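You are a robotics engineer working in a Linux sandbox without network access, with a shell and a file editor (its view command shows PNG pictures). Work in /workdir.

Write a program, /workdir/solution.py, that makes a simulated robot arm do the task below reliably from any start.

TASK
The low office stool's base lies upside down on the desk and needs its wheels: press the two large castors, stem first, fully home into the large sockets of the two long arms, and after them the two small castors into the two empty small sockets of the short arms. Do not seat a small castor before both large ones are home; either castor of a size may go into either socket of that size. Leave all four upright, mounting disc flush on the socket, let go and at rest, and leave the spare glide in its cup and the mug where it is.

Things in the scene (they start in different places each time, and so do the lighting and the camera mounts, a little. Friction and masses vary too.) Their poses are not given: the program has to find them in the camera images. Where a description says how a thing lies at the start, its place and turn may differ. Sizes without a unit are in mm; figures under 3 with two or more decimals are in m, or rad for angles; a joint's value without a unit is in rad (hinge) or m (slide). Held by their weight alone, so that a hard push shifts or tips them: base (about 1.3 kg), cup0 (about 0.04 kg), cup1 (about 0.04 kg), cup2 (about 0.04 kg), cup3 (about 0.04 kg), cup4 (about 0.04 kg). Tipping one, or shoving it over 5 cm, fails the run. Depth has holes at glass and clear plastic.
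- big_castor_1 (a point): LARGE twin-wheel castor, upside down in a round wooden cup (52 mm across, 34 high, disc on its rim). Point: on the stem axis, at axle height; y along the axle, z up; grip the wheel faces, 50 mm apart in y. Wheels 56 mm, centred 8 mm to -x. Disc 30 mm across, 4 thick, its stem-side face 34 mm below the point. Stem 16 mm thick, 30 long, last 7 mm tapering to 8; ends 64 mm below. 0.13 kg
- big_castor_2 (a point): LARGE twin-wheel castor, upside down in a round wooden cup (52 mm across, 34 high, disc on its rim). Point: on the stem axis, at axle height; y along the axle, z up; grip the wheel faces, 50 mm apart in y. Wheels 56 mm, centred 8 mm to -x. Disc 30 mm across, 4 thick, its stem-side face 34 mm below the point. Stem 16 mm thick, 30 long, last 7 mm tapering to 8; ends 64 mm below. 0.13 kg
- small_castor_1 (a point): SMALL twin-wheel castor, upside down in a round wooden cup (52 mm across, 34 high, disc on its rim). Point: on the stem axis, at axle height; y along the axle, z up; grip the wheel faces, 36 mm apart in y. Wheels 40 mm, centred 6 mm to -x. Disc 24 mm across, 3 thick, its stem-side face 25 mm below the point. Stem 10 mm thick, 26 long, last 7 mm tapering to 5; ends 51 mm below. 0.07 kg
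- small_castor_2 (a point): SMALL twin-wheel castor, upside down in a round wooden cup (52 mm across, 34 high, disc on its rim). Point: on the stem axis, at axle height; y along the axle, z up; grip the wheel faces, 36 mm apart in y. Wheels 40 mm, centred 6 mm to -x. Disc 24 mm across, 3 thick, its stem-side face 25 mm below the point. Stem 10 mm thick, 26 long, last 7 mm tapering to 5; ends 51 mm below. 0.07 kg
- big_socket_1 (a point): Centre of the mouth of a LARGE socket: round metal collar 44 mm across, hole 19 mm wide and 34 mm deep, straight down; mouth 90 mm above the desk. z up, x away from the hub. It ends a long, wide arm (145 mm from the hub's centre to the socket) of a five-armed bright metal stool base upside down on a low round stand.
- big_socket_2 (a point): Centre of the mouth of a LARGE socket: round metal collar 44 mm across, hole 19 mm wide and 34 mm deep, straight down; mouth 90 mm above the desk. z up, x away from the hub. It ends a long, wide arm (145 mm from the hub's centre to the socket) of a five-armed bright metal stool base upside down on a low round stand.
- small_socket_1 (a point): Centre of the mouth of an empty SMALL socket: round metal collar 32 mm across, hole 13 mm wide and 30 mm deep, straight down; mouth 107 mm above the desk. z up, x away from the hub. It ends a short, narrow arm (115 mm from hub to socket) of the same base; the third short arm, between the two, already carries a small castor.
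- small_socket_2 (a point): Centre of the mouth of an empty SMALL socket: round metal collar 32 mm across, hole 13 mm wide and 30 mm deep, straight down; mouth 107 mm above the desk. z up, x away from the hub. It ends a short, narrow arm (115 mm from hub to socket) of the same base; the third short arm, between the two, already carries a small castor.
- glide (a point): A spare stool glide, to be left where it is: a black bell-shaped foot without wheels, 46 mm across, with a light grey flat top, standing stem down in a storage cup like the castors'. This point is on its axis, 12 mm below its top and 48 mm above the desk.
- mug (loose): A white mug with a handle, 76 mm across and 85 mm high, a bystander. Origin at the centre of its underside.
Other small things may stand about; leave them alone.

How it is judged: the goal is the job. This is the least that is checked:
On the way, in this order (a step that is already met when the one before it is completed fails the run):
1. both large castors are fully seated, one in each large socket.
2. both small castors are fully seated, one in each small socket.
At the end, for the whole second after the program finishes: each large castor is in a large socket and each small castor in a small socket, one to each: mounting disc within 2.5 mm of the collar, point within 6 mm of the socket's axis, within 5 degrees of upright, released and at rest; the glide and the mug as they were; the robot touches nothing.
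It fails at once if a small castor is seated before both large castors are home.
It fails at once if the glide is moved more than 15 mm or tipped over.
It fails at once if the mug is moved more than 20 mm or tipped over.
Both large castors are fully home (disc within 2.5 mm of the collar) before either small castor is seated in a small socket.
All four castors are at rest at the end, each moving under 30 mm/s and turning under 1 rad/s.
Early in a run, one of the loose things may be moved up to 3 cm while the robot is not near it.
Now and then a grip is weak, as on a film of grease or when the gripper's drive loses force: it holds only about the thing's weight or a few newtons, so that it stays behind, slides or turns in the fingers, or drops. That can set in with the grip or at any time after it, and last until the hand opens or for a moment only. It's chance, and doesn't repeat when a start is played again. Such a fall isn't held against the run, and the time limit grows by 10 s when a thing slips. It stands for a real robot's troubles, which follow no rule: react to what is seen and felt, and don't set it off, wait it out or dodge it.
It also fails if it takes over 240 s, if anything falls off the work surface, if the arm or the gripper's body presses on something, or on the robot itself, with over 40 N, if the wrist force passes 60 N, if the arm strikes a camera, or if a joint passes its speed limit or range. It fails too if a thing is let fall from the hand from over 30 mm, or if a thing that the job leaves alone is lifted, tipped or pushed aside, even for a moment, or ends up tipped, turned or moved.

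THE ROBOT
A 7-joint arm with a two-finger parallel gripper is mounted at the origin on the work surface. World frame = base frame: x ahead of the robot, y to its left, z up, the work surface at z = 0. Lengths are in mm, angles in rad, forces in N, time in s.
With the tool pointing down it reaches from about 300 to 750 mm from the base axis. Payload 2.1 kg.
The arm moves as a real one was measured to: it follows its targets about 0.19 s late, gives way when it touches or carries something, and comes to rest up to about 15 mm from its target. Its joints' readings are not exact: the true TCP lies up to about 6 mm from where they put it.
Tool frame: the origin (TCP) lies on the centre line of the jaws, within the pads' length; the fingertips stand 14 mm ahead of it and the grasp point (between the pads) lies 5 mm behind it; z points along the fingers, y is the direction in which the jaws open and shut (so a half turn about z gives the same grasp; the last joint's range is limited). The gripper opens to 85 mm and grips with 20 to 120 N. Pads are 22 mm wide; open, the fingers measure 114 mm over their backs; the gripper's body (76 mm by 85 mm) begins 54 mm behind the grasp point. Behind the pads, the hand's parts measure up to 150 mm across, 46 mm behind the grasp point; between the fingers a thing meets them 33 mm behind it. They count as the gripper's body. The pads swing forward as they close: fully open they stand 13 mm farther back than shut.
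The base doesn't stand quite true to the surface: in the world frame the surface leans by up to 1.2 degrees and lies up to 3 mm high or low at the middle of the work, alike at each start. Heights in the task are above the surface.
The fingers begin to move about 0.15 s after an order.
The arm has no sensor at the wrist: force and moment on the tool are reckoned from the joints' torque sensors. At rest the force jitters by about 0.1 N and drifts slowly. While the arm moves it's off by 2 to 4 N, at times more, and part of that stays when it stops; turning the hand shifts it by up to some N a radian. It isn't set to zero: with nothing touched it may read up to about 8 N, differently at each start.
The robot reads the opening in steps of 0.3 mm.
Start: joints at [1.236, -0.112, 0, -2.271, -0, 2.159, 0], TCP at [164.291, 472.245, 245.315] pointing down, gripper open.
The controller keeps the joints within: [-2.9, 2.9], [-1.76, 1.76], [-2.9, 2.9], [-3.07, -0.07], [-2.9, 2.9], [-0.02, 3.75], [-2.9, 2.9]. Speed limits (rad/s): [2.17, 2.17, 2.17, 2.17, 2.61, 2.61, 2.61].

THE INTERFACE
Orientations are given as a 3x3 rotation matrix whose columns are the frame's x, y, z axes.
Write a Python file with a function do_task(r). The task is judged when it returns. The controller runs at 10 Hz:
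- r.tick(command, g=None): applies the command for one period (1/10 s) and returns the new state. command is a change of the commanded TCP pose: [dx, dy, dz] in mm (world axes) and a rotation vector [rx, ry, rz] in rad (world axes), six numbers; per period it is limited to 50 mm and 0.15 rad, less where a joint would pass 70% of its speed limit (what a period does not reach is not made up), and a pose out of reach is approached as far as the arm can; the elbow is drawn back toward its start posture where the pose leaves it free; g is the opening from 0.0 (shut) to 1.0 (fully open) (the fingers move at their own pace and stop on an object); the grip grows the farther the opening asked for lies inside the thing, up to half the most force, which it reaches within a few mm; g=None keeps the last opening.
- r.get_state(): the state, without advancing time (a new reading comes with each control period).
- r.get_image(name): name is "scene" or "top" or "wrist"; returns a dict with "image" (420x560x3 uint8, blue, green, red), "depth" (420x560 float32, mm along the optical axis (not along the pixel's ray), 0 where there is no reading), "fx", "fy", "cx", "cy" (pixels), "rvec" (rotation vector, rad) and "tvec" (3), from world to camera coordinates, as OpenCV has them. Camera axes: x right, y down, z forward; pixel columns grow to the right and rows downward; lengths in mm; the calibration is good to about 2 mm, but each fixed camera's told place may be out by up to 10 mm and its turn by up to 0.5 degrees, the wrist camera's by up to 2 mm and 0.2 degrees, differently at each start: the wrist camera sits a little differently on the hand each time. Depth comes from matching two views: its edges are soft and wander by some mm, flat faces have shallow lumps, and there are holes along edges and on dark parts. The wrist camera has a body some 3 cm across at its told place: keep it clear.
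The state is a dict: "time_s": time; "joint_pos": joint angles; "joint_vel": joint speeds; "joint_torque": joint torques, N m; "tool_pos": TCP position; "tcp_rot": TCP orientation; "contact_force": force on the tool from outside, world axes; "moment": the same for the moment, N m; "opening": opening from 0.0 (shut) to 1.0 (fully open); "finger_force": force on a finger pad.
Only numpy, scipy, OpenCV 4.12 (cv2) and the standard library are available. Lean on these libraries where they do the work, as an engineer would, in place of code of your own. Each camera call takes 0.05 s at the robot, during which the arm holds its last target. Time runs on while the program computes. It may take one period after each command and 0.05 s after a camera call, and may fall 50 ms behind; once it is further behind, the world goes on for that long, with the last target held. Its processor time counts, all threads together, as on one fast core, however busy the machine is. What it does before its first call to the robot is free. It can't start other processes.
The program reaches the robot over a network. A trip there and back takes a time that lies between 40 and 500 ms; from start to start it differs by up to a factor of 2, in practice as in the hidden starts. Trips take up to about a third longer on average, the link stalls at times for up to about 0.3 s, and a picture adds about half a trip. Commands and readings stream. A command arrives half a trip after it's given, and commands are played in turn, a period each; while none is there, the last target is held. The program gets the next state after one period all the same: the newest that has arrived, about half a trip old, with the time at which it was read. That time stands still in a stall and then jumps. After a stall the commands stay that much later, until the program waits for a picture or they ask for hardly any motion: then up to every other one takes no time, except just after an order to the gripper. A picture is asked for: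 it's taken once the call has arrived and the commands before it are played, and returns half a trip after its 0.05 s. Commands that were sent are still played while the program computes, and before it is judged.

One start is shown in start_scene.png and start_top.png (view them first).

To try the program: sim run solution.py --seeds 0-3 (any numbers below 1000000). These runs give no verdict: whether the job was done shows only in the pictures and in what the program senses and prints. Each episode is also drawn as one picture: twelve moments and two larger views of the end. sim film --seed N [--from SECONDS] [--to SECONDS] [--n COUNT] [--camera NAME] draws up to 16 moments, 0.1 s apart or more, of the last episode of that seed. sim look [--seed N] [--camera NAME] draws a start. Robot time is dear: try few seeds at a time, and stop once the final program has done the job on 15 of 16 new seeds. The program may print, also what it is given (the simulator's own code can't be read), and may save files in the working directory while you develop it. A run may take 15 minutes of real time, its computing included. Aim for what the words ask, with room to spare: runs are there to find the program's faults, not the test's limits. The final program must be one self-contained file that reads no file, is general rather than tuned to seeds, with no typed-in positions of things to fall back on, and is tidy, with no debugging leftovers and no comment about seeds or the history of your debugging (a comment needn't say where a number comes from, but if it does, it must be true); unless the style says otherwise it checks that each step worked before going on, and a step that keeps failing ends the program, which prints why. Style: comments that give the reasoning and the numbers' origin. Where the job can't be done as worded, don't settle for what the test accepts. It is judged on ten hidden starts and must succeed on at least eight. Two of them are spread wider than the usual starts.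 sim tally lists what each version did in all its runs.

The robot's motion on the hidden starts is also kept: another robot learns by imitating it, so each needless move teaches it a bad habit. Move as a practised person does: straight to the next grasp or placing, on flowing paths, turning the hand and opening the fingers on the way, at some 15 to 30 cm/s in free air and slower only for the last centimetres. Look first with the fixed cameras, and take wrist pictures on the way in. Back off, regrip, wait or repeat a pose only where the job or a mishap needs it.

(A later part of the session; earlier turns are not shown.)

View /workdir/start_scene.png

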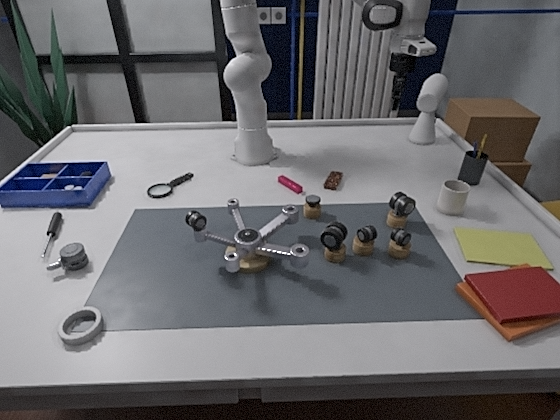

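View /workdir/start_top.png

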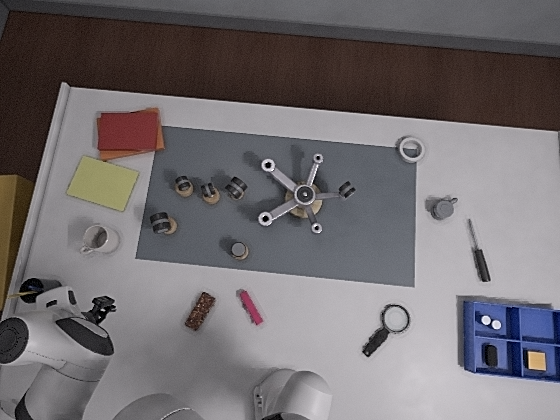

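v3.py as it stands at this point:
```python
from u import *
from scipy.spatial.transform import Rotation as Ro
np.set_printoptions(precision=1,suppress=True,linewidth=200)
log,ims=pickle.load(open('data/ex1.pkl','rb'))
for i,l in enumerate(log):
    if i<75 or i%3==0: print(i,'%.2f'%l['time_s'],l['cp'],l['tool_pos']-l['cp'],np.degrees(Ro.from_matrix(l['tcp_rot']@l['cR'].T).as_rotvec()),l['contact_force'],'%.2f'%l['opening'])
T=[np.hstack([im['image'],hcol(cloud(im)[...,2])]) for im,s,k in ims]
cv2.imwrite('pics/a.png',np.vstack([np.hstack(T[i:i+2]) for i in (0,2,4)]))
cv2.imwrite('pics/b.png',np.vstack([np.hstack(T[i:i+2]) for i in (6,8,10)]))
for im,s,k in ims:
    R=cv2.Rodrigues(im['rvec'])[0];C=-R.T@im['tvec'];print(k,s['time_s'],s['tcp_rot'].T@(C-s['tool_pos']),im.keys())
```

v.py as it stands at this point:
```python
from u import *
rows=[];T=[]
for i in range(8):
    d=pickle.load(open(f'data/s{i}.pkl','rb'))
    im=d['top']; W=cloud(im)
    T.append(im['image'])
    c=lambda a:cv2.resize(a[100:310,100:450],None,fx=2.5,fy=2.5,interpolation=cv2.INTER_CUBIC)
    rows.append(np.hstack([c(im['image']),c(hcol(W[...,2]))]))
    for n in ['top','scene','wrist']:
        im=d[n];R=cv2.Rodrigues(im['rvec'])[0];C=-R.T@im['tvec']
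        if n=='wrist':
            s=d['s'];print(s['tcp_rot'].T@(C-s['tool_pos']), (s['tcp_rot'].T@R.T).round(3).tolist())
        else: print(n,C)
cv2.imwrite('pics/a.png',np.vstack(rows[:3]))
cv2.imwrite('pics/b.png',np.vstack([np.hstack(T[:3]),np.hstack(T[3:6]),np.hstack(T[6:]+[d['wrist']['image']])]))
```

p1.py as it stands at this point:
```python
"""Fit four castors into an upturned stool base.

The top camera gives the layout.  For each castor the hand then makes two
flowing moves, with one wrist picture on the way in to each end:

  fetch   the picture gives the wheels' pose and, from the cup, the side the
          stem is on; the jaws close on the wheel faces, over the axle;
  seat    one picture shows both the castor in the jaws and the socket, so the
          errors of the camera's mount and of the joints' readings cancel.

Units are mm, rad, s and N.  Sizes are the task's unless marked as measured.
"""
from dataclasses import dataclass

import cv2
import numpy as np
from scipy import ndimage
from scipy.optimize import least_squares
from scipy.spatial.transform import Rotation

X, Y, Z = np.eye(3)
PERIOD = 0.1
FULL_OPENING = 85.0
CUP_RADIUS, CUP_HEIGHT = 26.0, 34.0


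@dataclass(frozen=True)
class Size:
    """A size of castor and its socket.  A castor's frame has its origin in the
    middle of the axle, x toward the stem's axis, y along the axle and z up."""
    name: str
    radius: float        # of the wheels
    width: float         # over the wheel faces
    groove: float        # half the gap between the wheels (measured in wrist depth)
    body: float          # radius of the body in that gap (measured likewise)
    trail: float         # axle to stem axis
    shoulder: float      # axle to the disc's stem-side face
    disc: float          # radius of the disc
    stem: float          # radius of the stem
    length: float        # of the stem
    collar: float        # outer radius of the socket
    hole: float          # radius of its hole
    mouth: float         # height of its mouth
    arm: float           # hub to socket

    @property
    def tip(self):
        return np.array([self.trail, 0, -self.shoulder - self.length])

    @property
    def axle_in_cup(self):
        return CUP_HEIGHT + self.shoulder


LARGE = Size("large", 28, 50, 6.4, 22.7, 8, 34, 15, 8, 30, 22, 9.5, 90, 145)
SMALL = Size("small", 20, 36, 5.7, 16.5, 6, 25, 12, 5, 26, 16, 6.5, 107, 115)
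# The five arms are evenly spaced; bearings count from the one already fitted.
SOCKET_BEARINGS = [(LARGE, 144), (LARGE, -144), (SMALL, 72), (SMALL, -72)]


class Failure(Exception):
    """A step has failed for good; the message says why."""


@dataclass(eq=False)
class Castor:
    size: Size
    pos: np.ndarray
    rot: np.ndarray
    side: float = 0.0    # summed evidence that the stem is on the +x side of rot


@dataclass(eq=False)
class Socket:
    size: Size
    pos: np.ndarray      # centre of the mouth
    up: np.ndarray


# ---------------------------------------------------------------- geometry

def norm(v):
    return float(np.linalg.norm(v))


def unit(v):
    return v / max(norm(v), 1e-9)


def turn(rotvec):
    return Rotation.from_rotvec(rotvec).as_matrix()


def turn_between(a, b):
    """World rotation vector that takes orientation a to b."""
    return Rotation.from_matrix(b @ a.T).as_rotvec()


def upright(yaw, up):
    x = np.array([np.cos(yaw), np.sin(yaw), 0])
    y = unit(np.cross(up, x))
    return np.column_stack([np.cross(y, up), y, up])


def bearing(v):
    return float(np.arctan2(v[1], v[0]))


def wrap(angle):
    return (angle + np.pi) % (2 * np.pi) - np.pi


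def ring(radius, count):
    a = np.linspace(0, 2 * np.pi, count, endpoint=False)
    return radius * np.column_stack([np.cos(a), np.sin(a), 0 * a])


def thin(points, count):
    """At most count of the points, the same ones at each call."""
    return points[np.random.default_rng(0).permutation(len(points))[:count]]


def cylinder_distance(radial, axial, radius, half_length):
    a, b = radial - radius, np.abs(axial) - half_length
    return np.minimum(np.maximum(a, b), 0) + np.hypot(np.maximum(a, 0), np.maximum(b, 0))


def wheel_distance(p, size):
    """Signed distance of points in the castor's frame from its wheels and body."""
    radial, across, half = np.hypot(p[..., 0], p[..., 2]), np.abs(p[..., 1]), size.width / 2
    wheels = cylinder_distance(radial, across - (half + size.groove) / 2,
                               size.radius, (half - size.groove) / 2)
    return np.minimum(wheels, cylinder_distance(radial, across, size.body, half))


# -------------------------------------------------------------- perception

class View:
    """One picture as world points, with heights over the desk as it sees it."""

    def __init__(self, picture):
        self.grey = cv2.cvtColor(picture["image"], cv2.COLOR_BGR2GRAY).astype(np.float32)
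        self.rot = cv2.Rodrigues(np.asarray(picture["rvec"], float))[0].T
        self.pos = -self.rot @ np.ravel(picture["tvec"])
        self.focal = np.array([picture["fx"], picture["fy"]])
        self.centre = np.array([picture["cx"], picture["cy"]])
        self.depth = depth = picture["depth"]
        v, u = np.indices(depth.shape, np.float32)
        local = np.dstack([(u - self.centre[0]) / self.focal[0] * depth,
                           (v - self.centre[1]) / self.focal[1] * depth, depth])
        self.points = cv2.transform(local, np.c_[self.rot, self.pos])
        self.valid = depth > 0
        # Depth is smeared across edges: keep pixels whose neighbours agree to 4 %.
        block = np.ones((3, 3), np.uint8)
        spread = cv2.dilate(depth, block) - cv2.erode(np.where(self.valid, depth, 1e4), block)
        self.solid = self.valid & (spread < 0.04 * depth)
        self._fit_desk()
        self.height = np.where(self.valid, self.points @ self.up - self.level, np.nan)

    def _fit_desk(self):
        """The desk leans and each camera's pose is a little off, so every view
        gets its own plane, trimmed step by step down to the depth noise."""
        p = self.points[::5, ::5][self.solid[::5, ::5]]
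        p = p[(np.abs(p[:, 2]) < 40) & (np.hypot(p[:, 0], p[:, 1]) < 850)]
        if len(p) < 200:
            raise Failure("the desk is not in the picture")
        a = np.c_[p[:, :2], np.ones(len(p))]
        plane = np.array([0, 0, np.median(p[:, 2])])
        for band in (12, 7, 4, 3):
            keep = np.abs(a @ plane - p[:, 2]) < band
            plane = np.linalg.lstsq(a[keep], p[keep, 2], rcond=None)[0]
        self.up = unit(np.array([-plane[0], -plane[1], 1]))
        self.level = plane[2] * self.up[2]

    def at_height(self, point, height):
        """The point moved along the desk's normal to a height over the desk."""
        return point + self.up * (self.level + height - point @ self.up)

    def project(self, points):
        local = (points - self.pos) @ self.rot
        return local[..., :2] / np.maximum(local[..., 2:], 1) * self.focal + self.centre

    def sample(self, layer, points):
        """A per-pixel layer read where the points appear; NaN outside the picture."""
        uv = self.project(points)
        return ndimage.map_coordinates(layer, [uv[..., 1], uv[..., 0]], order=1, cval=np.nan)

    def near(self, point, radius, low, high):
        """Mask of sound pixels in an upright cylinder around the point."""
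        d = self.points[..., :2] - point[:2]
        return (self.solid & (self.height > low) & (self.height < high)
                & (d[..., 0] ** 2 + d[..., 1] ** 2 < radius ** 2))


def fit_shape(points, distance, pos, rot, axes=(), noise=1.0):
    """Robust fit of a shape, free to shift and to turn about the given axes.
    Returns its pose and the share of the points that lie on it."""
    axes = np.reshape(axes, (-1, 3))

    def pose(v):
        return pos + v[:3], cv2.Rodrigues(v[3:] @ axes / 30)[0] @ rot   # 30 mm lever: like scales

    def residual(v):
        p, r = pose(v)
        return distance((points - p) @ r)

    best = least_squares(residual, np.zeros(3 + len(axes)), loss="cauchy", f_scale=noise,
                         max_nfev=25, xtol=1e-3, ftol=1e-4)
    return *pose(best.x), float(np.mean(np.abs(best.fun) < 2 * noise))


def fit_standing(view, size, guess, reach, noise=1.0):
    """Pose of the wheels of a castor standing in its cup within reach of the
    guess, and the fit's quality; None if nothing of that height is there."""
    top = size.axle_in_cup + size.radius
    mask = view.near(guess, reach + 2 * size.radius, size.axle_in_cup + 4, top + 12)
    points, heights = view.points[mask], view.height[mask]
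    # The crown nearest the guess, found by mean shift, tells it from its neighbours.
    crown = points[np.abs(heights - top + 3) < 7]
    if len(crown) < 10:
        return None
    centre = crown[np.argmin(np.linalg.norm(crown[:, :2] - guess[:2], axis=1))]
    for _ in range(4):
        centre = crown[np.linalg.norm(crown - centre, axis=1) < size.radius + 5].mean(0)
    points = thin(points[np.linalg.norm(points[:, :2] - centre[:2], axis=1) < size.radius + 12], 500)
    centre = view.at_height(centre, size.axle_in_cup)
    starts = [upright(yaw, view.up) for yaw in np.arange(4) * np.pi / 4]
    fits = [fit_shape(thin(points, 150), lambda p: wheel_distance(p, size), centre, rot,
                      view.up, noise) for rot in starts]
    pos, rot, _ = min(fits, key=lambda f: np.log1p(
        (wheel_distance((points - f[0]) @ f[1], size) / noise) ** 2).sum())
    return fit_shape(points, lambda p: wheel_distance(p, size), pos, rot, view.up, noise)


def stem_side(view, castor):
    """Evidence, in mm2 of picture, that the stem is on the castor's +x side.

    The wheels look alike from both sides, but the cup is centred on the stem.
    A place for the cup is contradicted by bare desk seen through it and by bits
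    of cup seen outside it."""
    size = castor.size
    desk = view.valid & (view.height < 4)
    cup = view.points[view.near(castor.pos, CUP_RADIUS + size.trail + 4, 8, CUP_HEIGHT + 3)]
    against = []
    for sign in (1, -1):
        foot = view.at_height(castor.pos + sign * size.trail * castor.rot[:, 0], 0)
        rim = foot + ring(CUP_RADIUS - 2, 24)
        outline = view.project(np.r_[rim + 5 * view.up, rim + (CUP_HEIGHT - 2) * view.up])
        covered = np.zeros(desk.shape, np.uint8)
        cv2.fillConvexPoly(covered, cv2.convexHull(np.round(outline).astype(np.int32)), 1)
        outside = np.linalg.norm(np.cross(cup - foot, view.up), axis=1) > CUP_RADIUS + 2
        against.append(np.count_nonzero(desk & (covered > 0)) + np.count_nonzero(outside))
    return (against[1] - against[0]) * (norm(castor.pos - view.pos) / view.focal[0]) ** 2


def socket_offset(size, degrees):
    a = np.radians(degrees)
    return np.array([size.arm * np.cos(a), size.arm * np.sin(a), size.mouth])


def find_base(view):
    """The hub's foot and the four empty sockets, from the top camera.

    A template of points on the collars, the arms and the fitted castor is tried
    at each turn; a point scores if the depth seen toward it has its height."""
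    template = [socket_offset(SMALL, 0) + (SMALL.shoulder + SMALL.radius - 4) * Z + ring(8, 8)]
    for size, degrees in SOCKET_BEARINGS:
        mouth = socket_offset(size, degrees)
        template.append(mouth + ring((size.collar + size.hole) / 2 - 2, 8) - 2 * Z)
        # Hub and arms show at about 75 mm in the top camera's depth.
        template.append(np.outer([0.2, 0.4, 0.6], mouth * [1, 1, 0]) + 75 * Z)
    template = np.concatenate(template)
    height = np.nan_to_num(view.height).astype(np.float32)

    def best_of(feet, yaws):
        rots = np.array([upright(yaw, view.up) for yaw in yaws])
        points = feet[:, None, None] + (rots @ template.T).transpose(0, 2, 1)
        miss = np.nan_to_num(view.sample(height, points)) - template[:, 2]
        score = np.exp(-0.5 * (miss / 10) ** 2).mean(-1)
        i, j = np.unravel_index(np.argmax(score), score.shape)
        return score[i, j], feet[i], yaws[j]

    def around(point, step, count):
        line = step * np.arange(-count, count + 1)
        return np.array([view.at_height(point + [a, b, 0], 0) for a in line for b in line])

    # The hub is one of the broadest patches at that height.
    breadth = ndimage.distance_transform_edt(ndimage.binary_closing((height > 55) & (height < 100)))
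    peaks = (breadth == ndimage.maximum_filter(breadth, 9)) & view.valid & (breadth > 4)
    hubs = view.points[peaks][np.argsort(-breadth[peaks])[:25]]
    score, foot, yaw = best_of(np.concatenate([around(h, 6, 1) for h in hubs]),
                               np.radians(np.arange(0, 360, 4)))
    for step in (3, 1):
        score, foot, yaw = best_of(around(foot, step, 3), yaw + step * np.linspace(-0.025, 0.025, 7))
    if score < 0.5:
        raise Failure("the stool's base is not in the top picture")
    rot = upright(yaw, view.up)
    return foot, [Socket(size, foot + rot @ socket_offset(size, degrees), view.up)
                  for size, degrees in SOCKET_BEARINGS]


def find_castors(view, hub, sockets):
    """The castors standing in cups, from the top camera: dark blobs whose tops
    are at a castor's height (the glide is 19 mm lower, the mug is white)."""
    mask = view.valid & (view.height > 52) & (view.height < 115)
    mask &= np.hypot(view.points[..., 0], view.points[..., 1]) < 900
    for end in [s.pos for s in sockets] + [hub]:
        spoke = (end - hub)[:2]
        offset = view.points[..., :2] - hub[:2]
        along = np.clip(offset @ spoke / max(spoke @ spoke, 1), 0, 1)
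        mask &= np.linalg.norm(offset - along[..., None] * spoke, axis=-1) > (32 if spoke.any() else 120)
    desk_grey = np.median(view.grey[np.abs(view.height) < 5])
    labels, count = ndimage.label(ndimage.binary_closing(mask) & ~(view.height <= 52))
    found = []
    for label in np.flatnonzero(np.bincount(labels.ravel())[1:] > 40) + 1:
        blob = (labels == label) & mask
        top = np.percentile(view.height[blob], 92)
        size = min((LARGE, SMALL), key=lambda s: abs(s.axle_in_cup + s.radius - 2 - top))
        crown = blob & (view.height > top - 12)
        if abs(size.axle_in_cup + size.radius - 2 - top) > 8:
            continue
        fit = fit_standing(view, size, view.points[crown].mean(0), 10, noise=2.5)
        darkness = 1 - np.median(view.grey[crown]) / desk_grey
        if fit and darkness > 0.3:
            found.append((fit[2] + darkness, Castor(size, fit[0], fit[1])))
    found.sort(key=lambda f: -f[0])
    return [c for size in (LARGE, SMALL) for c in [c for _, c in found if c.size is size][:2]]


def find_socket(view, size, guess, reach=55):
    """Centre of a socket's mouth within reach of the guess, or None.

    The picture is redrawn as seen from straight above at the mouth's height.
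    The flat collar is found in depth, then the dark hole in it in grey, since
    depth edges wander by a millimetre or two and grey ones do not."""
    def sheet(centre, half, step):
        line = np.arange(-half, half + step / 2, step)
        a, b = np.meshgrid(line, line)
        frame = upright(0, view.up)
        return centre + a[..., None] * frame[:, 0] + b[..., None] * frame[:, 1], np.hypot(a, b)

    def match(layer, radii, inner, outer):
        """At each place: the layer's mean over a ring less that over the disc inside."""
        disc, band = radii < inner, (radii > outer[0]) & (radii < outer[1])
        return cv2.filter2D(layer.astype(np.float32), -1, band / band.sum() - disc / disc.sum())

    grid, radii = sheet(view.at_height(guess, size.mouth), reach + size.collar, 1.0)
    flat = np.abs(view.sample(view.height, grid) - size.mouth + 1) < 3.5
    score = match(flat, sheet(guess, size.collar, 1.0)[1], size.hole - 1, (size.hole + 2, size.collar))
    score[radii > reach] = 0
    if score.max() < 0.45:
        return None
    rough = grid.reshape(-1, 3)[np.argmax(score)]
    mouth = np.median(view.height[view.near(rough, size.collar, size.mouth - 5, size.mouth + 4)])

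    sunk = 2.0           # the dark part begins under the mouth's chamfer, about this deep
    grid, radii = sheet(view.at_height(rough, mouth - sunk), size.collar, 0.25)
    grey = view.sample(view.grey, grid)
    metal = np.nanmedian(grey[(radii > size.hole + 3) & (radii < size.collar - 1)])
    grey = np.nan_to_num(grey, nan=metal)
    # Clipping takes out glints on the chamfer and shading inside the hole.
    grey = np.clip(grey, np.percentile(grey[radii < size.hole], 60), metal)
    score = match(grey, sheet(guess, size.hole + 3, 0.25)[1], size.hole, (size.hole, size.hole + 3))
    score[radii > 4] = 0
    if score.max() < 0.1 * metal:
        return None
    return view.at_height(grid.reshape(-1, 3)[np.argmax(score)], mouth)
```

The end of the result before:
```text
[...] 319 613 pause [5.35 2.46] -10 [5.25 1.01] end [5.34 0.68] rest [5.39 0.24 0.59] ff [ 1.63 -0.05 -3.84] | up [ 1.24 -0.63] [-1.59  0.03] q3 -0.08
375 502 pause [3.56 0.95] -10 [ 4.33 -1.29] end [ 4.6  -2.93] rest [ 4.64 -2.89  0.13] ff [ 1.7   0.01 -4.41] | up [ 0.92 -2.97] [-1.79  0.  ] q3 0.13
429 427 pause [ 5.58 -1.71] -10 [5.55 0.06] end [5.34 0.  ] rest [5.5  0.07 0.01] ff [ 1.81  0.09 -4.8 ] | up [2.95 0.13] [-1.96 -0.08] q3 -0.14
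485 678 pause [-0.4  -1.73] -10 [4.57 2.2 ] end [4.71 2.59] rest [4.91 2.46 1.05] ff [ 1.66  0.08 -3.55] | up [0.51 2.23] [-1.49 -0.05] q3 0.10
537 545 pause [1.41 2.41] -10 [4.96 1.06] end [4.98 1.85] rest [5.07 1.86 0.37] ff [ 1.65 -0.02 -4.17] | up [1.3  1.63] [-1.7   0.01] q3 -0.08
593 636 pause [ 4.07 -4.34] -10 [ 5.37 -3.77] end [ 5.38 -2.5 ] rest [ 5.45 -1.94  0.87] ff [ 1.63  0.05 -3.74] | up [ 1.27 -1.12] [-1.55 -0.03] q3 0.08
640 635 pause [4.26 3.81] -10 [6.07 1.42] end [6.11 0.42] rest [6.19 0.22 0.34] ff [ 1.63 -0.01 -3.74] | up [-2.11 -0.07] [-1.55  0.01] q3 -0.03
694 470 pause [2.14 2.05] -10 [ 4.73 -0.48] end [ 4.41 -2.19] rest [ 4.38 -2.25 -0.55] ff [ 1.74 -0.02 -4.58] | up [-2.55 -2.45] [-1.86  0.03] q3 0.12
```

```bash
cd /workdir; mkdir -p data/top; cat > cap2.py <<'E'
import pickle
def do_task(r):
    d=r.get_image('top'); tag='%d'%(abs(d['tvec'].ravel()[0])*1000); print(tag)
    pickle.dump(d,open('/workdir/data/top/%s.pkl'%tag,'wb'))
E
sim run cap2.py --seeds 100-131 > cap2.txt; cat > t2.py <<'E'
from p1 import *
import pickle,re
np.set_printoptions(precision=0,suppress=True,linewidth=200)
tags=re.findall(r'^    (\d+)$',open('cap2.txt').read(),re.M);T=[]
for n,t in enumerate(tags):
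    d=pickle.load(open(f'data/top/{t}.pkl','rb'));v=View(d);hub,S=find_base(v);C=find_castors(v,hub,S);gaps=[]
    for c in C:
        P=v.points[v.solid&(v.height>c.size.axle_in_cup-10)&(v.height<170)];Q=(P-c.pos)@c.rot
        Q=Q[(abs(Q[:,0])<14)&(abs(Q[:,1])>c.size.width/2+14)]
        gaps.append(np.abs(Q[:,1]).min()-c.size.width/2 if len(Q) else 999)
    print(100+n,hub,[c.size.name[0] for c in C],'r',np.array([norm(c.pos[:2]) for c in C]),np.array([norm(s.pos[:2]) for s in S]),'gap',np.array(gaps),'side',np.array([stem_side(v,c) for c in C]))
    im=cv2.resize(d['image'][110:310,90:450],None,fx=1.4,fy=1.4,interpolation=cv2.INTER_CUBIC)
    px=lambda p:tuple(((v.project(p)-[90,110]+.5)*1.4).astype(int))
    for s in S: cv2.circle(im,px(s.pos),2,(0,0,255),-1)
    for c in C: cv2.line(im,px(c.pos+20*Z-35*c.rot[:,1]),px(c.pos+20*Z+35*c.rot[:,1]),(0,255,0) if c.size is LARGE else (0,255,255),1)
    T.append(im)
cv2.imwrite('pics/a.png',np.vstack([np.hstack(T[i:i+4]) for i in range(0,32,4)]))
E
python3 t2.py
```

View /workdir/pics/a.png

```text
100 [ 533. -170.    1.] ['l', 'l', 's', 's'] r [589. 681. 671. 505.] [536. 684. 444. 654.] gap [999. 244.  56. 999.] side [ 59. 637. 508. 505.]
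101 [526. -85.   1.] ['l', 'l', 's', 's'] r [498. 508. 678. 712.] [675. 568. 597. 431.] gap [999. 127. 226. 188.] side [-139. -248. -405.  552.]
102 [ 518. -137.    5.] ['l', 'l', 's', 's'] r [667. 525. 669. 492.] [637. 672. 483. 541.] gap [307.  52.  49.  51.] side [ 177. -401. -618. -268.]
103 [ 558. -207.    2.] ['l', 'l', 's', 's'] r [492. 625. 544. 456.] [625. 466. 708. 527.] gap [ 83. 156. 173.  61.] side [-425. -213. -295.  658.]
104 [ 487. -181.   -2.] ['l', 'l', 's', 's'] r [618. 413. 516. 691.] [554. 662. 417. 586.] gap [ 59. 999.  15. 154.] side [-291.    9.  -86. -734.]
105 [ 488. -172.   -1.] ['l', 'l', 's', 's'] r [565. 687. 546. 708.] [662. 574. 566. 426.] gap [ 59. 999. 999. 103.] side [-103.  308. -580.  460.]
106 [ 469. -201.    3.] ['l', 'l', 's', 's'] r [550. 695. 586. 707.] [655. 582. 548. 430.] gap [999. 170. 999. 553.] side [  58. -701.  302. -223.]
107 [ 564. -165.    4.] ['l', 'l', 's', 's'] r [699. 690. 523. 553.] [688. 523. 696. 477.] gap [ 84. 723. 219. 236.] side [-318. -538. -707. -250.]
108 [555. -90.  10.] ['l', 'l', 's', 's'] r [591. 680. 626. 419.] [676. 694. 524. 554.] gap [ 62.  53. 999.  82.] side [-537. -478.   86. -528.]
109 [569. -44.   5.] ['l', 'l', 's', 's'] r [663. 458. 570. 699.] [668. 710. 514. 581.] gap [157. 999. 123.  81.] side [  20.  147. -370. -424.]
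110 [ 446. -231.    0.] ['l', 'l', 's', 's'] r [506. 638. 641. 486.] [646. 544. 564. 404.] gap [999. 999. 117. 999.] side [-294.  482.  285.  454.]
111 [ 539. -250.    2.] ['l', 'l', 's', 's'] r [506. 479. 627. 637.] [708. 551. 696. 480.] gap [999. 999. 565. 114.] side [-137. -227.  319.  521.]
112 [ 549. -120.    8.] ['l', 'l', 's', 's'] r [710. 469. 656. 599.] [513. 672. 448. 665.] gap [110. 999.  46. 107.] side [-176.  159. -404.  -10.]
113 [ 514. -183.   13.] ['l', 'l', 's', 's'] r [594. 703. 485. 691.] [679. 546. 631. 433.] gap [ 61. 225. 204.  14.] side [   0.   31. -229.   94.]
114 [ 514. -271.    9.] ['l', 'l', 's', 's'] r [596. 483. 692. 494.] [673. 505. 692. 474.] gap [545. 999. 166.  73.] side [188.   9. 499. 407.]
115 [ 539. -158.    7.] ['l', 'l', 's', 's'] r [716. 610. 708. 621.] [624. 454. 676. 471.] gap [999. 528. 762. 154.] side [-598. -105. -615. -196.]
116 [565.  36.  -2.] ['l', 'l', 's', 's'] r [616. 463. 519. 704.] [607. 443. 681. 492.] gap [ 45. 999. 138.  83.] side [  47.   90. -554.  471.]
117 [494. -43.  -0.] ['l', 'l', 's', 's'] r [484. 606. 669. 461.] [605. 631. 453. 495.] gap [ 68. 999.  67. 206.] side [ -66.  126. -550.  178.]
118 [ 539. -143.   12.] ['l', 'l', 's', 's'] r [673. 562. 556. 592.] [625. 703. 475. 598.] gap [ 84.  51. 205. 999.] side [ 301.  105. -690. -410.]
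119 [540. -46.  -2.] ['l', 'l', 's', 's'] r [466. 545. 681. 435.] [548. 678. 431. 624.] gap [142.  66. 999.  47.] side [-183. -290.  683.  -46.]
120 [ 491. -238.    7.] ['l', 'l', 's', 's'] r [434. 695. 553. 515.] [659. 502. 647. 431.] gap [155. 999. 164. 142.] side [-346. -505.  216. -535.]
121 [539. -27.   3.] ['l', 'l', 's', 's'] r [703. 608. 677. 552.] [684. 598. 587. 450.] gap [213. 540.  44. 158.] side [-424. -406.  612.  -10.]
122 [556. -30.   4.] ['l', 'l', 's', 's'] r [688. 660. 616. 486.] [595. 701. 457. 620.] gap [157.  67. 999.  88.] side [ -11.  178.  226. -612.]
123 [ 496. -203.    5.] ['l', 'l', 's', 's'] r [597. 792. 714. 658.] [605. 681. 453. 575.] gap [999. 999. 150. 187.] side [ 10. 120. 195. 684.]
124 [ 565. -128.    5.] ['l', 'l', 's', 's'] r [616. 728. 438. 670.] [679. 514. 686. 468.] gap [514. 227. 999.  36.] side [-261. -629.   82.   20.]
125 [ 483. -214.   16.] ['l', 'l', 's', 's'] r [636. 708. 580. 594.] [596. 673. 445. 569.] gap [999. 999.  41. 102.] side [ 266.  277. -408. -545.]
126 [ 569. -135.    8.] ['l', 'l', 's', 's'] r [710. 620. 688. 458.] [565. 440. 684. 553.] gap [102. 191. 102. 138.] side [ 139. -390.  284. -211.]
127 [ 577. -129.   13.] ['l', 'l', 's', 's'] r [653. 529. 617. 726.] [612. 457. 701. 527.] gap [ 72. 161.  68. 208.] side [387.  19. 523. 723.]
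128 [486. -75.  14.] ['l', 'l', 's', 's'] r [714. 482. 474. 632.] [620. 610. 478. 462.] gap [ 62. 207.  59.  58.] side [ 248.   94. -526.  262.]
129 [ 569. -190.   12.] ['l', 'l', 's', 's'] r [695. 672. 446. 452.] [618. 465. 710. 540.] gap [617. 254. 134. 160.] side [ -21.   91. -484.  386.]
130 [539. -63.   7.] ['l', 'l', 's', 's'] r [557. 587. 469. 587.] [668. 663. 523. 515.] gap [ 76. 999.  96. 102.] side [ -30. -318.  223.  466.]
131 [574.   1.  -3.] ['l', 'l', 's', 's'] r [694. 598. 660. 441.] [570. 707. 461. 661.] gap [ 93.  91.  81. 346.] side [-598. -537.  509.  203.]
```

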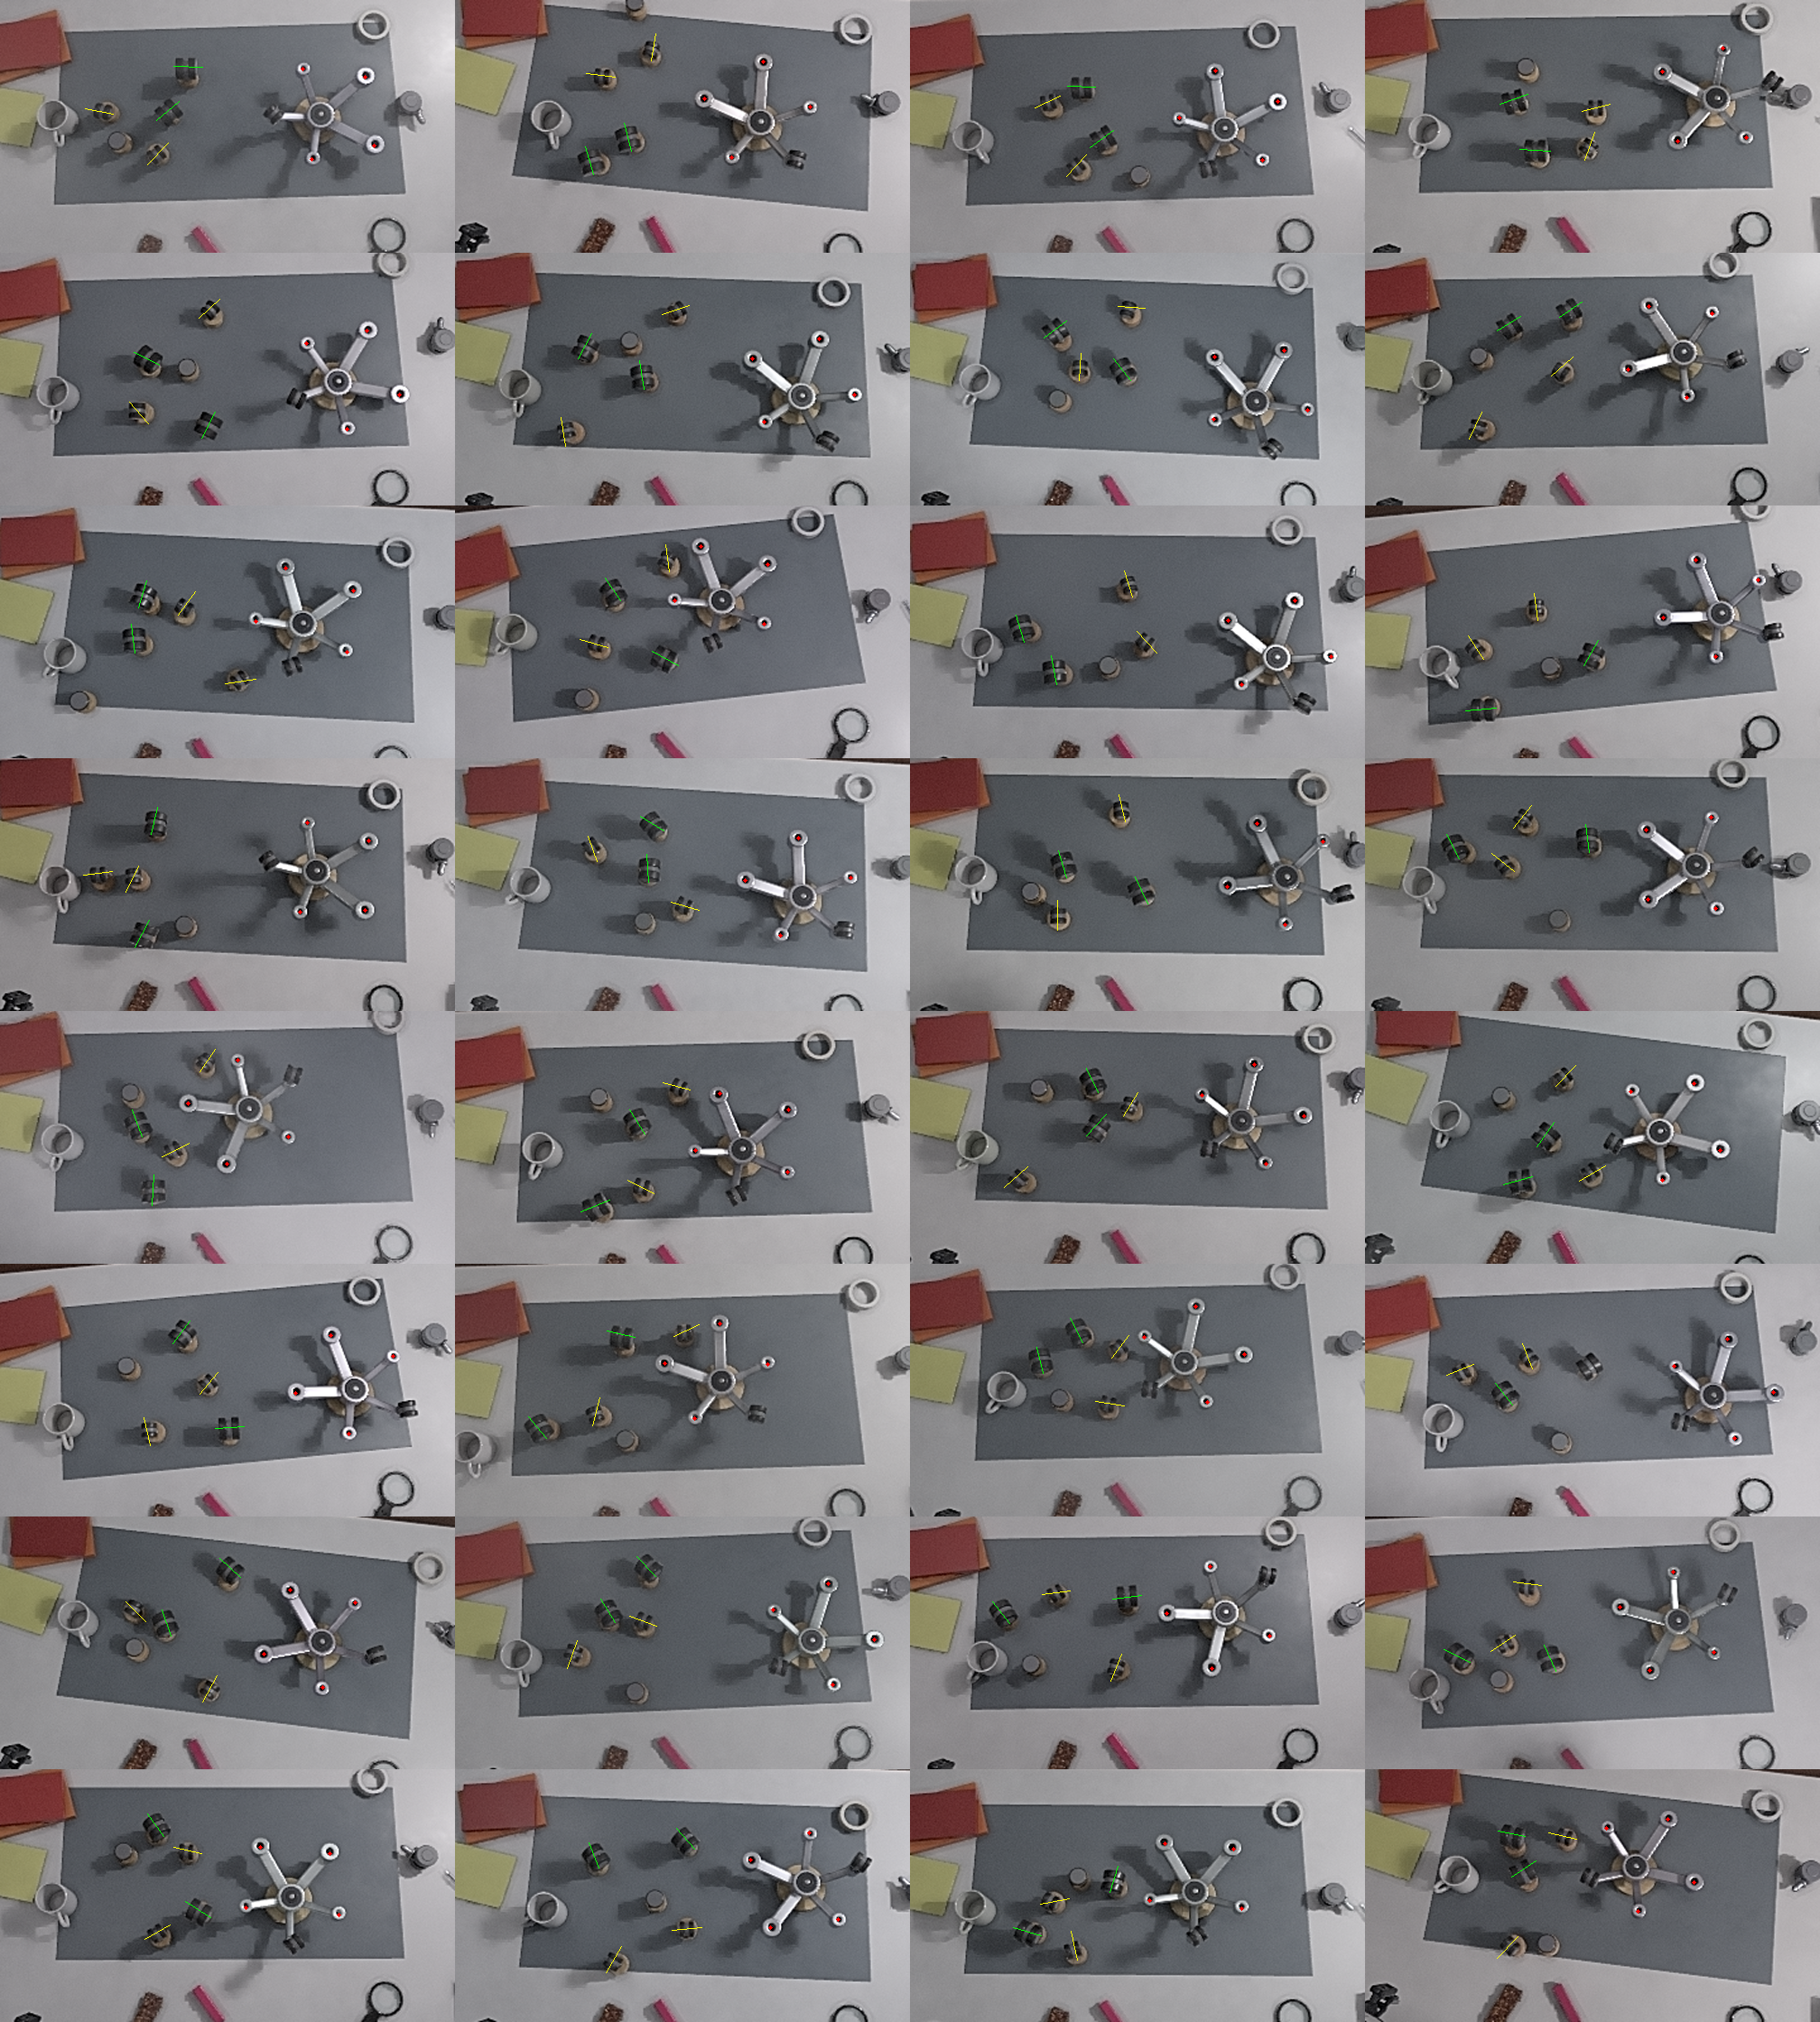

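```bash
cd /workdir; cat > t3.py <<'E'
import p1
from p1 import *
import pickle,re
np.set_printoptions(precision=0,suppress=True,linewidth=200)
tags=re.findall(r'^    (\d+)$',open('cap2.txt').read(),re.M)
D=[pickle.load(open(f'data/top/{t}.pkl','rb')) for t in tags]+[pickle.load(open(f'data/s{i}.pkl','rb'))['top'] for i in range(8)]
s=open('p1.py').read().replace("        if fit and darkness > 0.3:","        if fit: LOG.append((size.name[0],round(fit[2],2),round(float(darkness),2),int(blob.sum()),round(top),round(norm(fit[0][:2])),int(((view.near(fit[0],45,3,45))&(wood>.25)).sum())))\n        if fit and darkness > 0.3:")
exec(s)
for n,d in enumerate(D):
    LOG=[];im=d['image'].astype(float);wood=(im[...,2]-im[...,0])/(im.mean(2)+1)
    v=View(d);hub,S=find_base(v);C=find_castors(v,hub,S)
    fit=hub+unit(2*hub-S[0].pos-S[1].pos)*[1,1,0]*115/norm(unit(2*hub-S[0].pos-S[1].pos)[:2])
    ends=[s.pos for s in S]+[fit]
    print(n,np.array([min(norm((c.pos-e)[:2]) for e in ends) for c in C]),round(min(norm((c.pos-hub)[:2]) for c in C)),LOG)
E
python3 t3.py
```

```text
0 [257. 246. 426. 291.] 346 [('l', 0.89, 0.6, 231, 93, 681, 9), ('l', 0.97, 0.62, 266, 94, 589, 0), ('s', 1.0, 0.05, 106, 70, 759, 0), ('s', 0.99, 0.62, 123, 75, 671, 26), ('s', 1.0, 0.1, 129, 70, 706, 0), ('s', 0.96, 0.61, 113, 76, 505, 0), ('l', 0.77, 0.58, 397, 98, 785, 0)]
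1 [305. 201. 258. 181.] 317 [('s', 0.98, 0.55, 114, 76, 712, 31), ('s', 0.99, 0.66, 127, 74, 678, 26), ('s', 0.98, 0.07, 99, 71, 672, 0), ('s', 0.93, 0.02, 101, 70, 619, 0), ('l', 0.95, 0.63, 261, 93, 508, 1), ('l', 0.97, 0.66, 319, 93, 498, 5)]
2 [254. 192. 328. 271.] 302 [('l', 0.97, 0.65, 247, 94, 667, 0), ('s', 0.99, 0.68, 109, 75, 669, 67), ('s', 0.93, 0.17, 116, 69, 736, 0), ('l', 0.89, 0.65, 257, 95, 525, 7), ('s', 0.97, 0.1, 118, 70, 676, 0), ('s', 0.97, 0.62, 104, 74, 492, 30)]
3 [335. 362. 181. 207.] 292 [('l', 0.95, 0.69, 281, 96, 625, 1), ('s', 0.98, 0.67, 133, 77, 544, 49), ('s', 0.96, 0.01, 129, 70, 720, 0), ('s', 0.93, -0.03, 94, 70, 653, 0), ('l', 0.98, 0.69, 313, 93, 492, 6), ('s', 0.97, 0.64, 97, 76, 456, 11), ('l', 0.73, 0.66, 108, 89, 790, 5), ('l', 0.66, 0.53, 234, 101, 808, 5)]
4 [364. 208. 366. 250.] 322 [('s', 1.0, 0.65, 95, 75, 691, 31), ('l', 0.94, 0.77, 269, 92, 618, 10), ('s', 0.92, 0.12, 123, 72, 715, 0), ('s', 0.97, 0.7, 99, 75, 516, 38), ('l', 0.92, 0.7, 252, 94, 413, 0), ('l', 0.69, 0.64, 443, 99, 800, 3)]
5 [264. 401. 465. 224.] 370 [('s', 0.96, 0.64, 130, 76, 708, 44), ('l', 0.95, 0.6, 277, 96, 687, 4), ('l', 0.97, 0.6, 303, 96, 565, 0), ('s', 0.96, 0.17, 112, 71, 731, 0), ('s', 0.93, 0.09, 115, 70, 680, 0), ('s', 0.99, 0.65, 149, 75, 546, 70)]
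6 [226. 397. 329. 243.] 331 [('s', 0.91, 0.62, 97, 79, 707, 55), ('l', 0.92, 0.62, 262, 96, 695, 42), ('l', 0.94, 0.66, 261, 94, 550, 0), ('s', 1.0, 0.66, 143, 77, 586, 17), ('s', 0.93, 0.04, 107, 71, 717, 0), ('l', 0.7, 0.75, 341, 95, 785, 2)]
7 [316. 194. 388. 160.] 302 [('l', 0.91, 0.65, 212, 90, 690, 42), ('l', 0.94, 0.64, 192, 93, 699, 1), ('s', 0.96, 0.61, 114, 76, 553, 2), ('s', 0.97, 0.64, 120, 76, 523, 69), ('l', 0.62, 0.69, 404, 101, 788, 1)]
8 [289. 278. 171. 117.] 201 [('l', 0.94, 0.58, 250, 94, 680, 53), ('s', 1.0, 0.63, 107, 75, 626, 40), ('l', 0.97, 0.62, 283, 92, 591, 26), ('s', 0.99, 0.6, 132, 76, 419, 2), ('l', 0.69, 0.57, 365, 98, 785, 5)]
9 [154. 113. 215.  85.] 175 [('s', 0.93, 0.62, 104, 77, 699, 77), ('l', 0.92, 0.69, 281, 95, 663, 3), ('s', 0.98, 0.16, 121, 70, 749, 0), ('s', 0.88, 0.1, 86, 70, 694, 0), ('s', 0.98, 0.66, 128, 76, 570, 62), ('l', 0.95, 0.66, 215, 92, 458, 0), ('l', 0.7, 0.73, 473, 97, 783, 4)]
10 [429. 498. 259. 200.] 314 [('s', 0.98, 0.67, 108, 71, 641, 58), ('l', 0.97, 0.65, 279, 94, 638, 6), ('s', 0.94, 0.13, 113, 70, 695, 0), ('s', 0.93, 0.67, 121, 78, 486, 29), ('l', 0.99, 0.67, 281, 93, 506, 1), ('l', 0.88, 0.69, 131, 92, 757, 1), ('l', 0.71, 0.67, 211, 100, 797, 1)]
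11 [483. 194. 458. 312.] 334 [('s', 0.98, 0.63, 127, 76, 637, 28), ('s', 0.99, 0.66, 113, 77, 627, 54), ('l', 0.9, 0.64, 269, 96, 479, 0), ('s', 0.95, -0.02, 106, 69, 640, 0), ('l', 0.97, 0.7, 295, 95, 506, 0), ('l', 0.67, 0.63, 496, 100, 791, 4)]
12 [303. 343. 416. 333.] 415 [('l', 0.96, 0.67, 270, 93, 710, 19), ('s', 0.89, 0.01, 114, 71, 731, 3), ('s', 0.99, 0.68, 155, 75, 656, 93), ('s', 0.97, 0.56, 84, 75, 599, 75), ('s', 0.98, 0.0, 99, 71, 675, 3), ('l', 0.94, 0.65, 260, 94, 469, 1), ('l', 0.68, 0.73, 372, 98, 813, 0)]
13 [237. 269. 155. 381.] 285 [('l', 0.82, 0.65, 220, 94, 703, 0), ('s', 0.92, 0.64, 87, 76, 691, 36), ('l', 0.99, 0.64, 287, 93, 594, 0), ('s', 0.96, 0.62, 108, 74, 485, 2), ('l', 0.67, 0.58, 425, 96, 806, 5)]
14 [389. 200. 316. 400.] 345 [('s', 1.0, 0.67, 117, 78, 692, 66), ('l', 0.97, 0.67, 288, 94, 596, 1), ('s', 0.91, -0.02, 134, 72, 720, 0), ('s', 0.91, -0.04, 116, 70, 675, 0), ('l', 0.95, 0.67, 292, 92, 483, 0), ('s', 0.96, 0.64, 150, 78, 494, 5), ('l', 0.64, 0.66, 491, 99, 794, 3)]
15 [463. 142. 301. 350.] 267 [('s', 0.99, 0.62, 119, 75, 708, 74), ('l', 0.99, 0.64, 300, 92, 610, 4), ('l', 0.95, 0.72, 267, 92, 716, 36), ('s', 0.97, 0.64, 102, 75, 621, 45), ('s', 0.92, 0.11, 120, 70, 727, 2), ('l', 0.72, 0.65, 65, 93, 786, 1), ('l', 0.67, 0.51, 335, 101, 795, 1)]
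16 [129. 179. 112.  74.] 159 [('s', 0.99, 0.53, 121, 76, 704, 3), ('l', 0.97, 0.61, 306, 95, 616, 1), ('s', 0.96, 0.07, 255, 70, 728, 0), ('s', 0.98, 0.58, 125, 76, 519, 18), ('l', 0.94, 0.58, 281, 93, 463, 0), ('l', 0.77, 0.65, 167, 91, 776, 0), ('l', 0.73, 0.58, 291, 101, 807, 0)]
17 [265. 158. 108. 151.] 227 [('s', 0.98, 0.7, 99, 75, 669, 63), ('l', 0.98, 0.65, 311, 95, 606, 0), ('s', 1.0, 0.02, 98, 71, 704, 0), ('s', 0.97, 0.7, 148, 76, 461, 14), ('l', 0.96, 0.68, 309, 93, 484, 15), ('l', 0.62, 0.61, 442, 101, 804, 3)]
18 [267. 260. 456. 171.] 274 [('l', 0.99, 0.7, 269, 92, 673, 22), ('s', 0.96, 0.6, 108, 77, 592, 42), ('l', 0.95, 0.61, 240, 93, 562, 0), ('s', 0.87, 0.08, 136, 69, 713, 1), ('s', 0.93, 0.68, 120, 76, 556, 73), ('l', 0.6, 0.69, 405, 99, 795, 3)]
19 [236. 165. 165.  79.] 188 [('s', 0.99, 0.65, 111, 77, 681, 11), ('s', 1.0, 0.16, 118, 70, 719, 0), ('l', 0.94, 0.65, 282, 95, 545, 3), ('s', 0.96, 0.64, 123, 80, 435, 2), ('l', 0.92, 0.7, 302, 96, 466, 0), ('l', 0.71, 0.55, 411, 101, 812, 0)]
20 [178. 318. 211. 366.] 319 [('l', 0.96, 0.62, 263, 93, 695, 32), ('s', 0.98, 0.64, 142, 75, 553, 0), ('l', 0.95, 0.69, 254, 92, 434, 0), ('s', 0.98, 0.62, 119, 77, 515, 37), ('l', 0.88, 0.68, 139, 91, 748, 1), ('l', 0.65, 0.31, 231, 99, 775, 5)]
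21 [133. 337.  83. 200.] 158 [('s', 0.94, 0.6, 97, 77, 677, 1), ('l', 0.95, 0.64, 250, 95, 703, 20), ('s', 0.96, 0.56, 123, 77, 552, 24), ('l', 0.96, 0.62, 305, 93, 608, 16), ('s', 0.94, 0.03, 138, 71, 737, 0), ('s', 0.94, -0.04, 142, 72, 683, 0), ('l', 0.66, 0.48, 452, 99, 784, 4)]
22 [170. 262.  61. 104.] 166 [('l', 0.99, 0.64, 274, 92, 688, 1), ('s', 0.98, 0.57, 121, 78, 616, 0), ('l', 0.97, 0.62, 268, 91, 660, 0), ('s', 0.91, 0.1, 108, 72, 688, 0), ('s', 0.93, 0.61, 125, 80, 486, 6), ('l', 0.9, 0.66, 186, 86, 751, 0), ('l', 0.69, 0.26, 158, 98, 803, 3)]
23 [416. 895. 524. 360.] 465 [('s', 0.97, 0.65, 133, 79, 658, 35), ('l', 0.96, 0.57, 246, 94, 587, 0), ('s', 0.98, 0.65, 123, 76, 714, 17), ('l', 0.98, 0.65, 292, 95, 597, 0), ('s', 0.98, 0.03, 102, 70, 674, 0), ('s', 0.89, -0.09, 98, 69, 621, 0), ('l', 0.75, 0.79, 334, 100, 792, 0)]
24 [245. 157. 150. 326.] 287 [('l', 0.94, 0.67, 226, 93, 728, 32), ('s', 0.9, 0.11, 109, 70, 756, 0), ('s', 0.96, 0.56, 106, 75, 670, 39), ('l', 0.96, 0.67, 233, 93, 616, 0), ('s', 0.94, 0.07, 118, 72, 686, 0), ('s', 0.99, 0.62, 156, 79, 438, 4), ('l', 0.66, 0.63, 507, 102, 799, 2)]
25 [393. 325. 309. 480.] 406 [('l', 0.94, 0.64, 243, 91, 708, 5), ('l', 0.96, 0.67, 283, 95, 636, 0), ('s', 0.98, 0.65, 143, 76, 580, 7), ('s', 0.99, 0.58, 138, 74, 594, 40), ('l', 0.58, 0.69, 432, 96, 794, 1)]
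26 [405. 107. 279. 178.] 247 [('s', 0.97, 0.63, 99, 76, 688, 23), ('l', 0.94, 0.64, 193, 93, 620, 24), ('l', 0.98, 0.62, 270, 91, 710, 17), ('s', 0.94, 0.65, 122, 75, 458, 46), ('l', 0.66, 0.66, 426, 97, 795, 3)]
27 [407. 209. 296. 236.] 325 [('s', 0.92, 0.65, 125, 80, 726, 59), ('s', 0.99, 0.63, 113, 74, 617, 5), ('l', 0.98, 0.66, 286, 93, 653, 2), ('l', 0.93, 0.65, 284, 96, 529, 0), ('s', 0.91, 0.35, 113, 70, 685, 0), ('l', 0.74, 0.65, 105, 90, 782, 6)]
28 [261. 112. 215. 176.] 227 [('l', 0.98, 0.66, 291, 95, 714, 1), ('s', 0.97, 0.67, 124, 75, 632, 4), ('s', 0.87, 0.06, 121, 70, 721, 1), ('l', 0.93, 0.64, 249, 95, 482, 0), ('s', 0.97, 0.67, 124, 77, 474, 54), ('l', 0.64, 0.62, 499, 100, 781, 2)]
29 [381. 166. 376. 196.] 311 [('l', 0.95, 0.67, 243, 93, 672, 0), ('l', 0.96, 0.66, 285, 91, 695, 1), ('s', 0.9, 0.01, 116, 70, 669, 0), ('s', 0.95, 0.68, 122, 77, 452, 2), ('s', 0.95, 0.69, 136, 78, 446, 17), ('l', 0.73, 0.62, 411, 99, 775, 6)]
30 [300. 106. 208. 231.] 203 [('l', 0.95, 0.57, 262, 93, 587, 1), ('s', 0.95, 0.09, 105, 70, 723, 0), ('s', 0.91, 0.49, 96, 77, 587, 1), ('l', 0.9, 0.69, 252, 95, 557, 4), ('s', 0.97, 0.61, 108, 75, 469, 13), ('l', 0.7, 0.55, 376, 101, 788, 8)]
31 [232. 166. 109. 251.] 197 [('l', 0.94, 0.7, 224, 93, 694, 64), ('s', 1.0, 0.7, 104, 75, 660, 28), ('l', 0.86, 0.65, 207, 94, 598, 44), ('s', 1.0, -0.04, 89, 70, 643, 0), ('s', 0.98, 0.66, 116, 75, 441, 56), ('l', 0.69, 0.65, 58, 95, 779, 2)]
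32 [382. 338. 436. 226.] 340 [('l', 0.94, 0.66, 252, 92, 723, 18), ('l', 0.96, 0.66, 268, 95, 680, 5), ('s', 0.94, 0.62, 107, 75, 558, 20), ('s', 0.94, 0.67, 118, 75, 633, 81), ('s', 0.94, 0.1, 128, 73, 727, 2), ('s', 0.98, 0.07, 99, 72, 673, 0)]
33 [349. 163. 360. 236.] 306 [('l', 0.9, 0.62, 240, 93, 671, 43), ('s', 0.96, 0.59, 107, 73, 617, 12), ('s', 0.93, 0.18, 120, 72, 749, 0), ('s', 0.94, 0.17, 123, 70, 689, 0), ('s', 0.94, 0.67, 119, 76, 620, 65), ('l', 0.96, 0.67, 258, 93, 440, 0), ('l', 0.67, 0.54, 363, 99, 814, 1)]
34 [221. 158. 106. 193.] 221 [('l', 0.93, 0.63, 249, 95, 666, 39), ('l', 0.9, 0.68, 239, 95, 663, 24), ('s', 0.98, 0.63, 86, 77, 557, 10), ('s', 0.97, 0.02, 90, 70, 676, 0), ('s', 0.95, 0.66, 118, 77, 479, 2), ('l', 0.71, 0.66, 143, 93, 771, 2)]
35 [309. 234. 296. 145.] 292 [('l', 0.95, 0.59, 238, 94, 702, 8), ('s', 0.96, 0.61, 106, 75, 661, 53), ('s', 0.97, 0.67, 122, 76, 628, 32), ('l', 0.98, 0.68, 263, 96, 451, 10), ('l', 0.61, 0.45, 425, 102, 795, 2)]
36 [375. 236. 126. 264.] 241 [('s', 0.92, 0.61, 108, 77, 612, 34), ('l', 0.93, 0.67, 250, 96, 611, 1), ('s', 0.98, 0.04, 105, 70, 681, 0), ('l', 0.94, 0.63, 260, 93, 517, 7), ('s', 0.93, 0.62, 124, 76, 492, 9), ('l', 0.65, 0.33, 294, 102, 803, 5), ('l', 0.74, 0.64, 62, 91, 785, 5)]
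37 [179. 185. 324. 171.] 273 [('s', 0.99, 0.58, 111, 76, 704, 42), ('l', 0.99, 0.67, 261, 93, 628, 0), ('s', 0.98, 0.66, 135, 77, 640, 41), ('l', 0.94, 0.65, 253, 95, 550, 0), ('l', 0.74, 0.78, 500, 98, 790, 6)]
38 [468. 262. 271. 383.] 369 [('s', 0.95, 0.58, 125, 78, 644, 19), ('s', 0.94, 0.54, 94, 78, 644, 13), ('l', 0.96, 0.64, 260, 92, 623, 11), ('l', 0.95, 0.59, 275, 95, 472, 0), ('l', 0.81, 0.67, 139, 90, 755, 0)]
39 [347. 223. 183. 215.] 297 [('s', 0.96, 0.66, 118, 77, 700, 91), ('l', 0.91, 0.68, 218, 91, 652, 0), ('s', 0.97, 0.62, 109, 76, 567, 71), ('s', 0.86, 0.08, 132, 71, 678, 0), ('s', 0.98, 0.02, 112, 71, 621, 0), ('l', 0.95, 0.65, 296, 95, 459, 20), ('l', 0.67, 0.57, 363, 99, 791, 2)]
```

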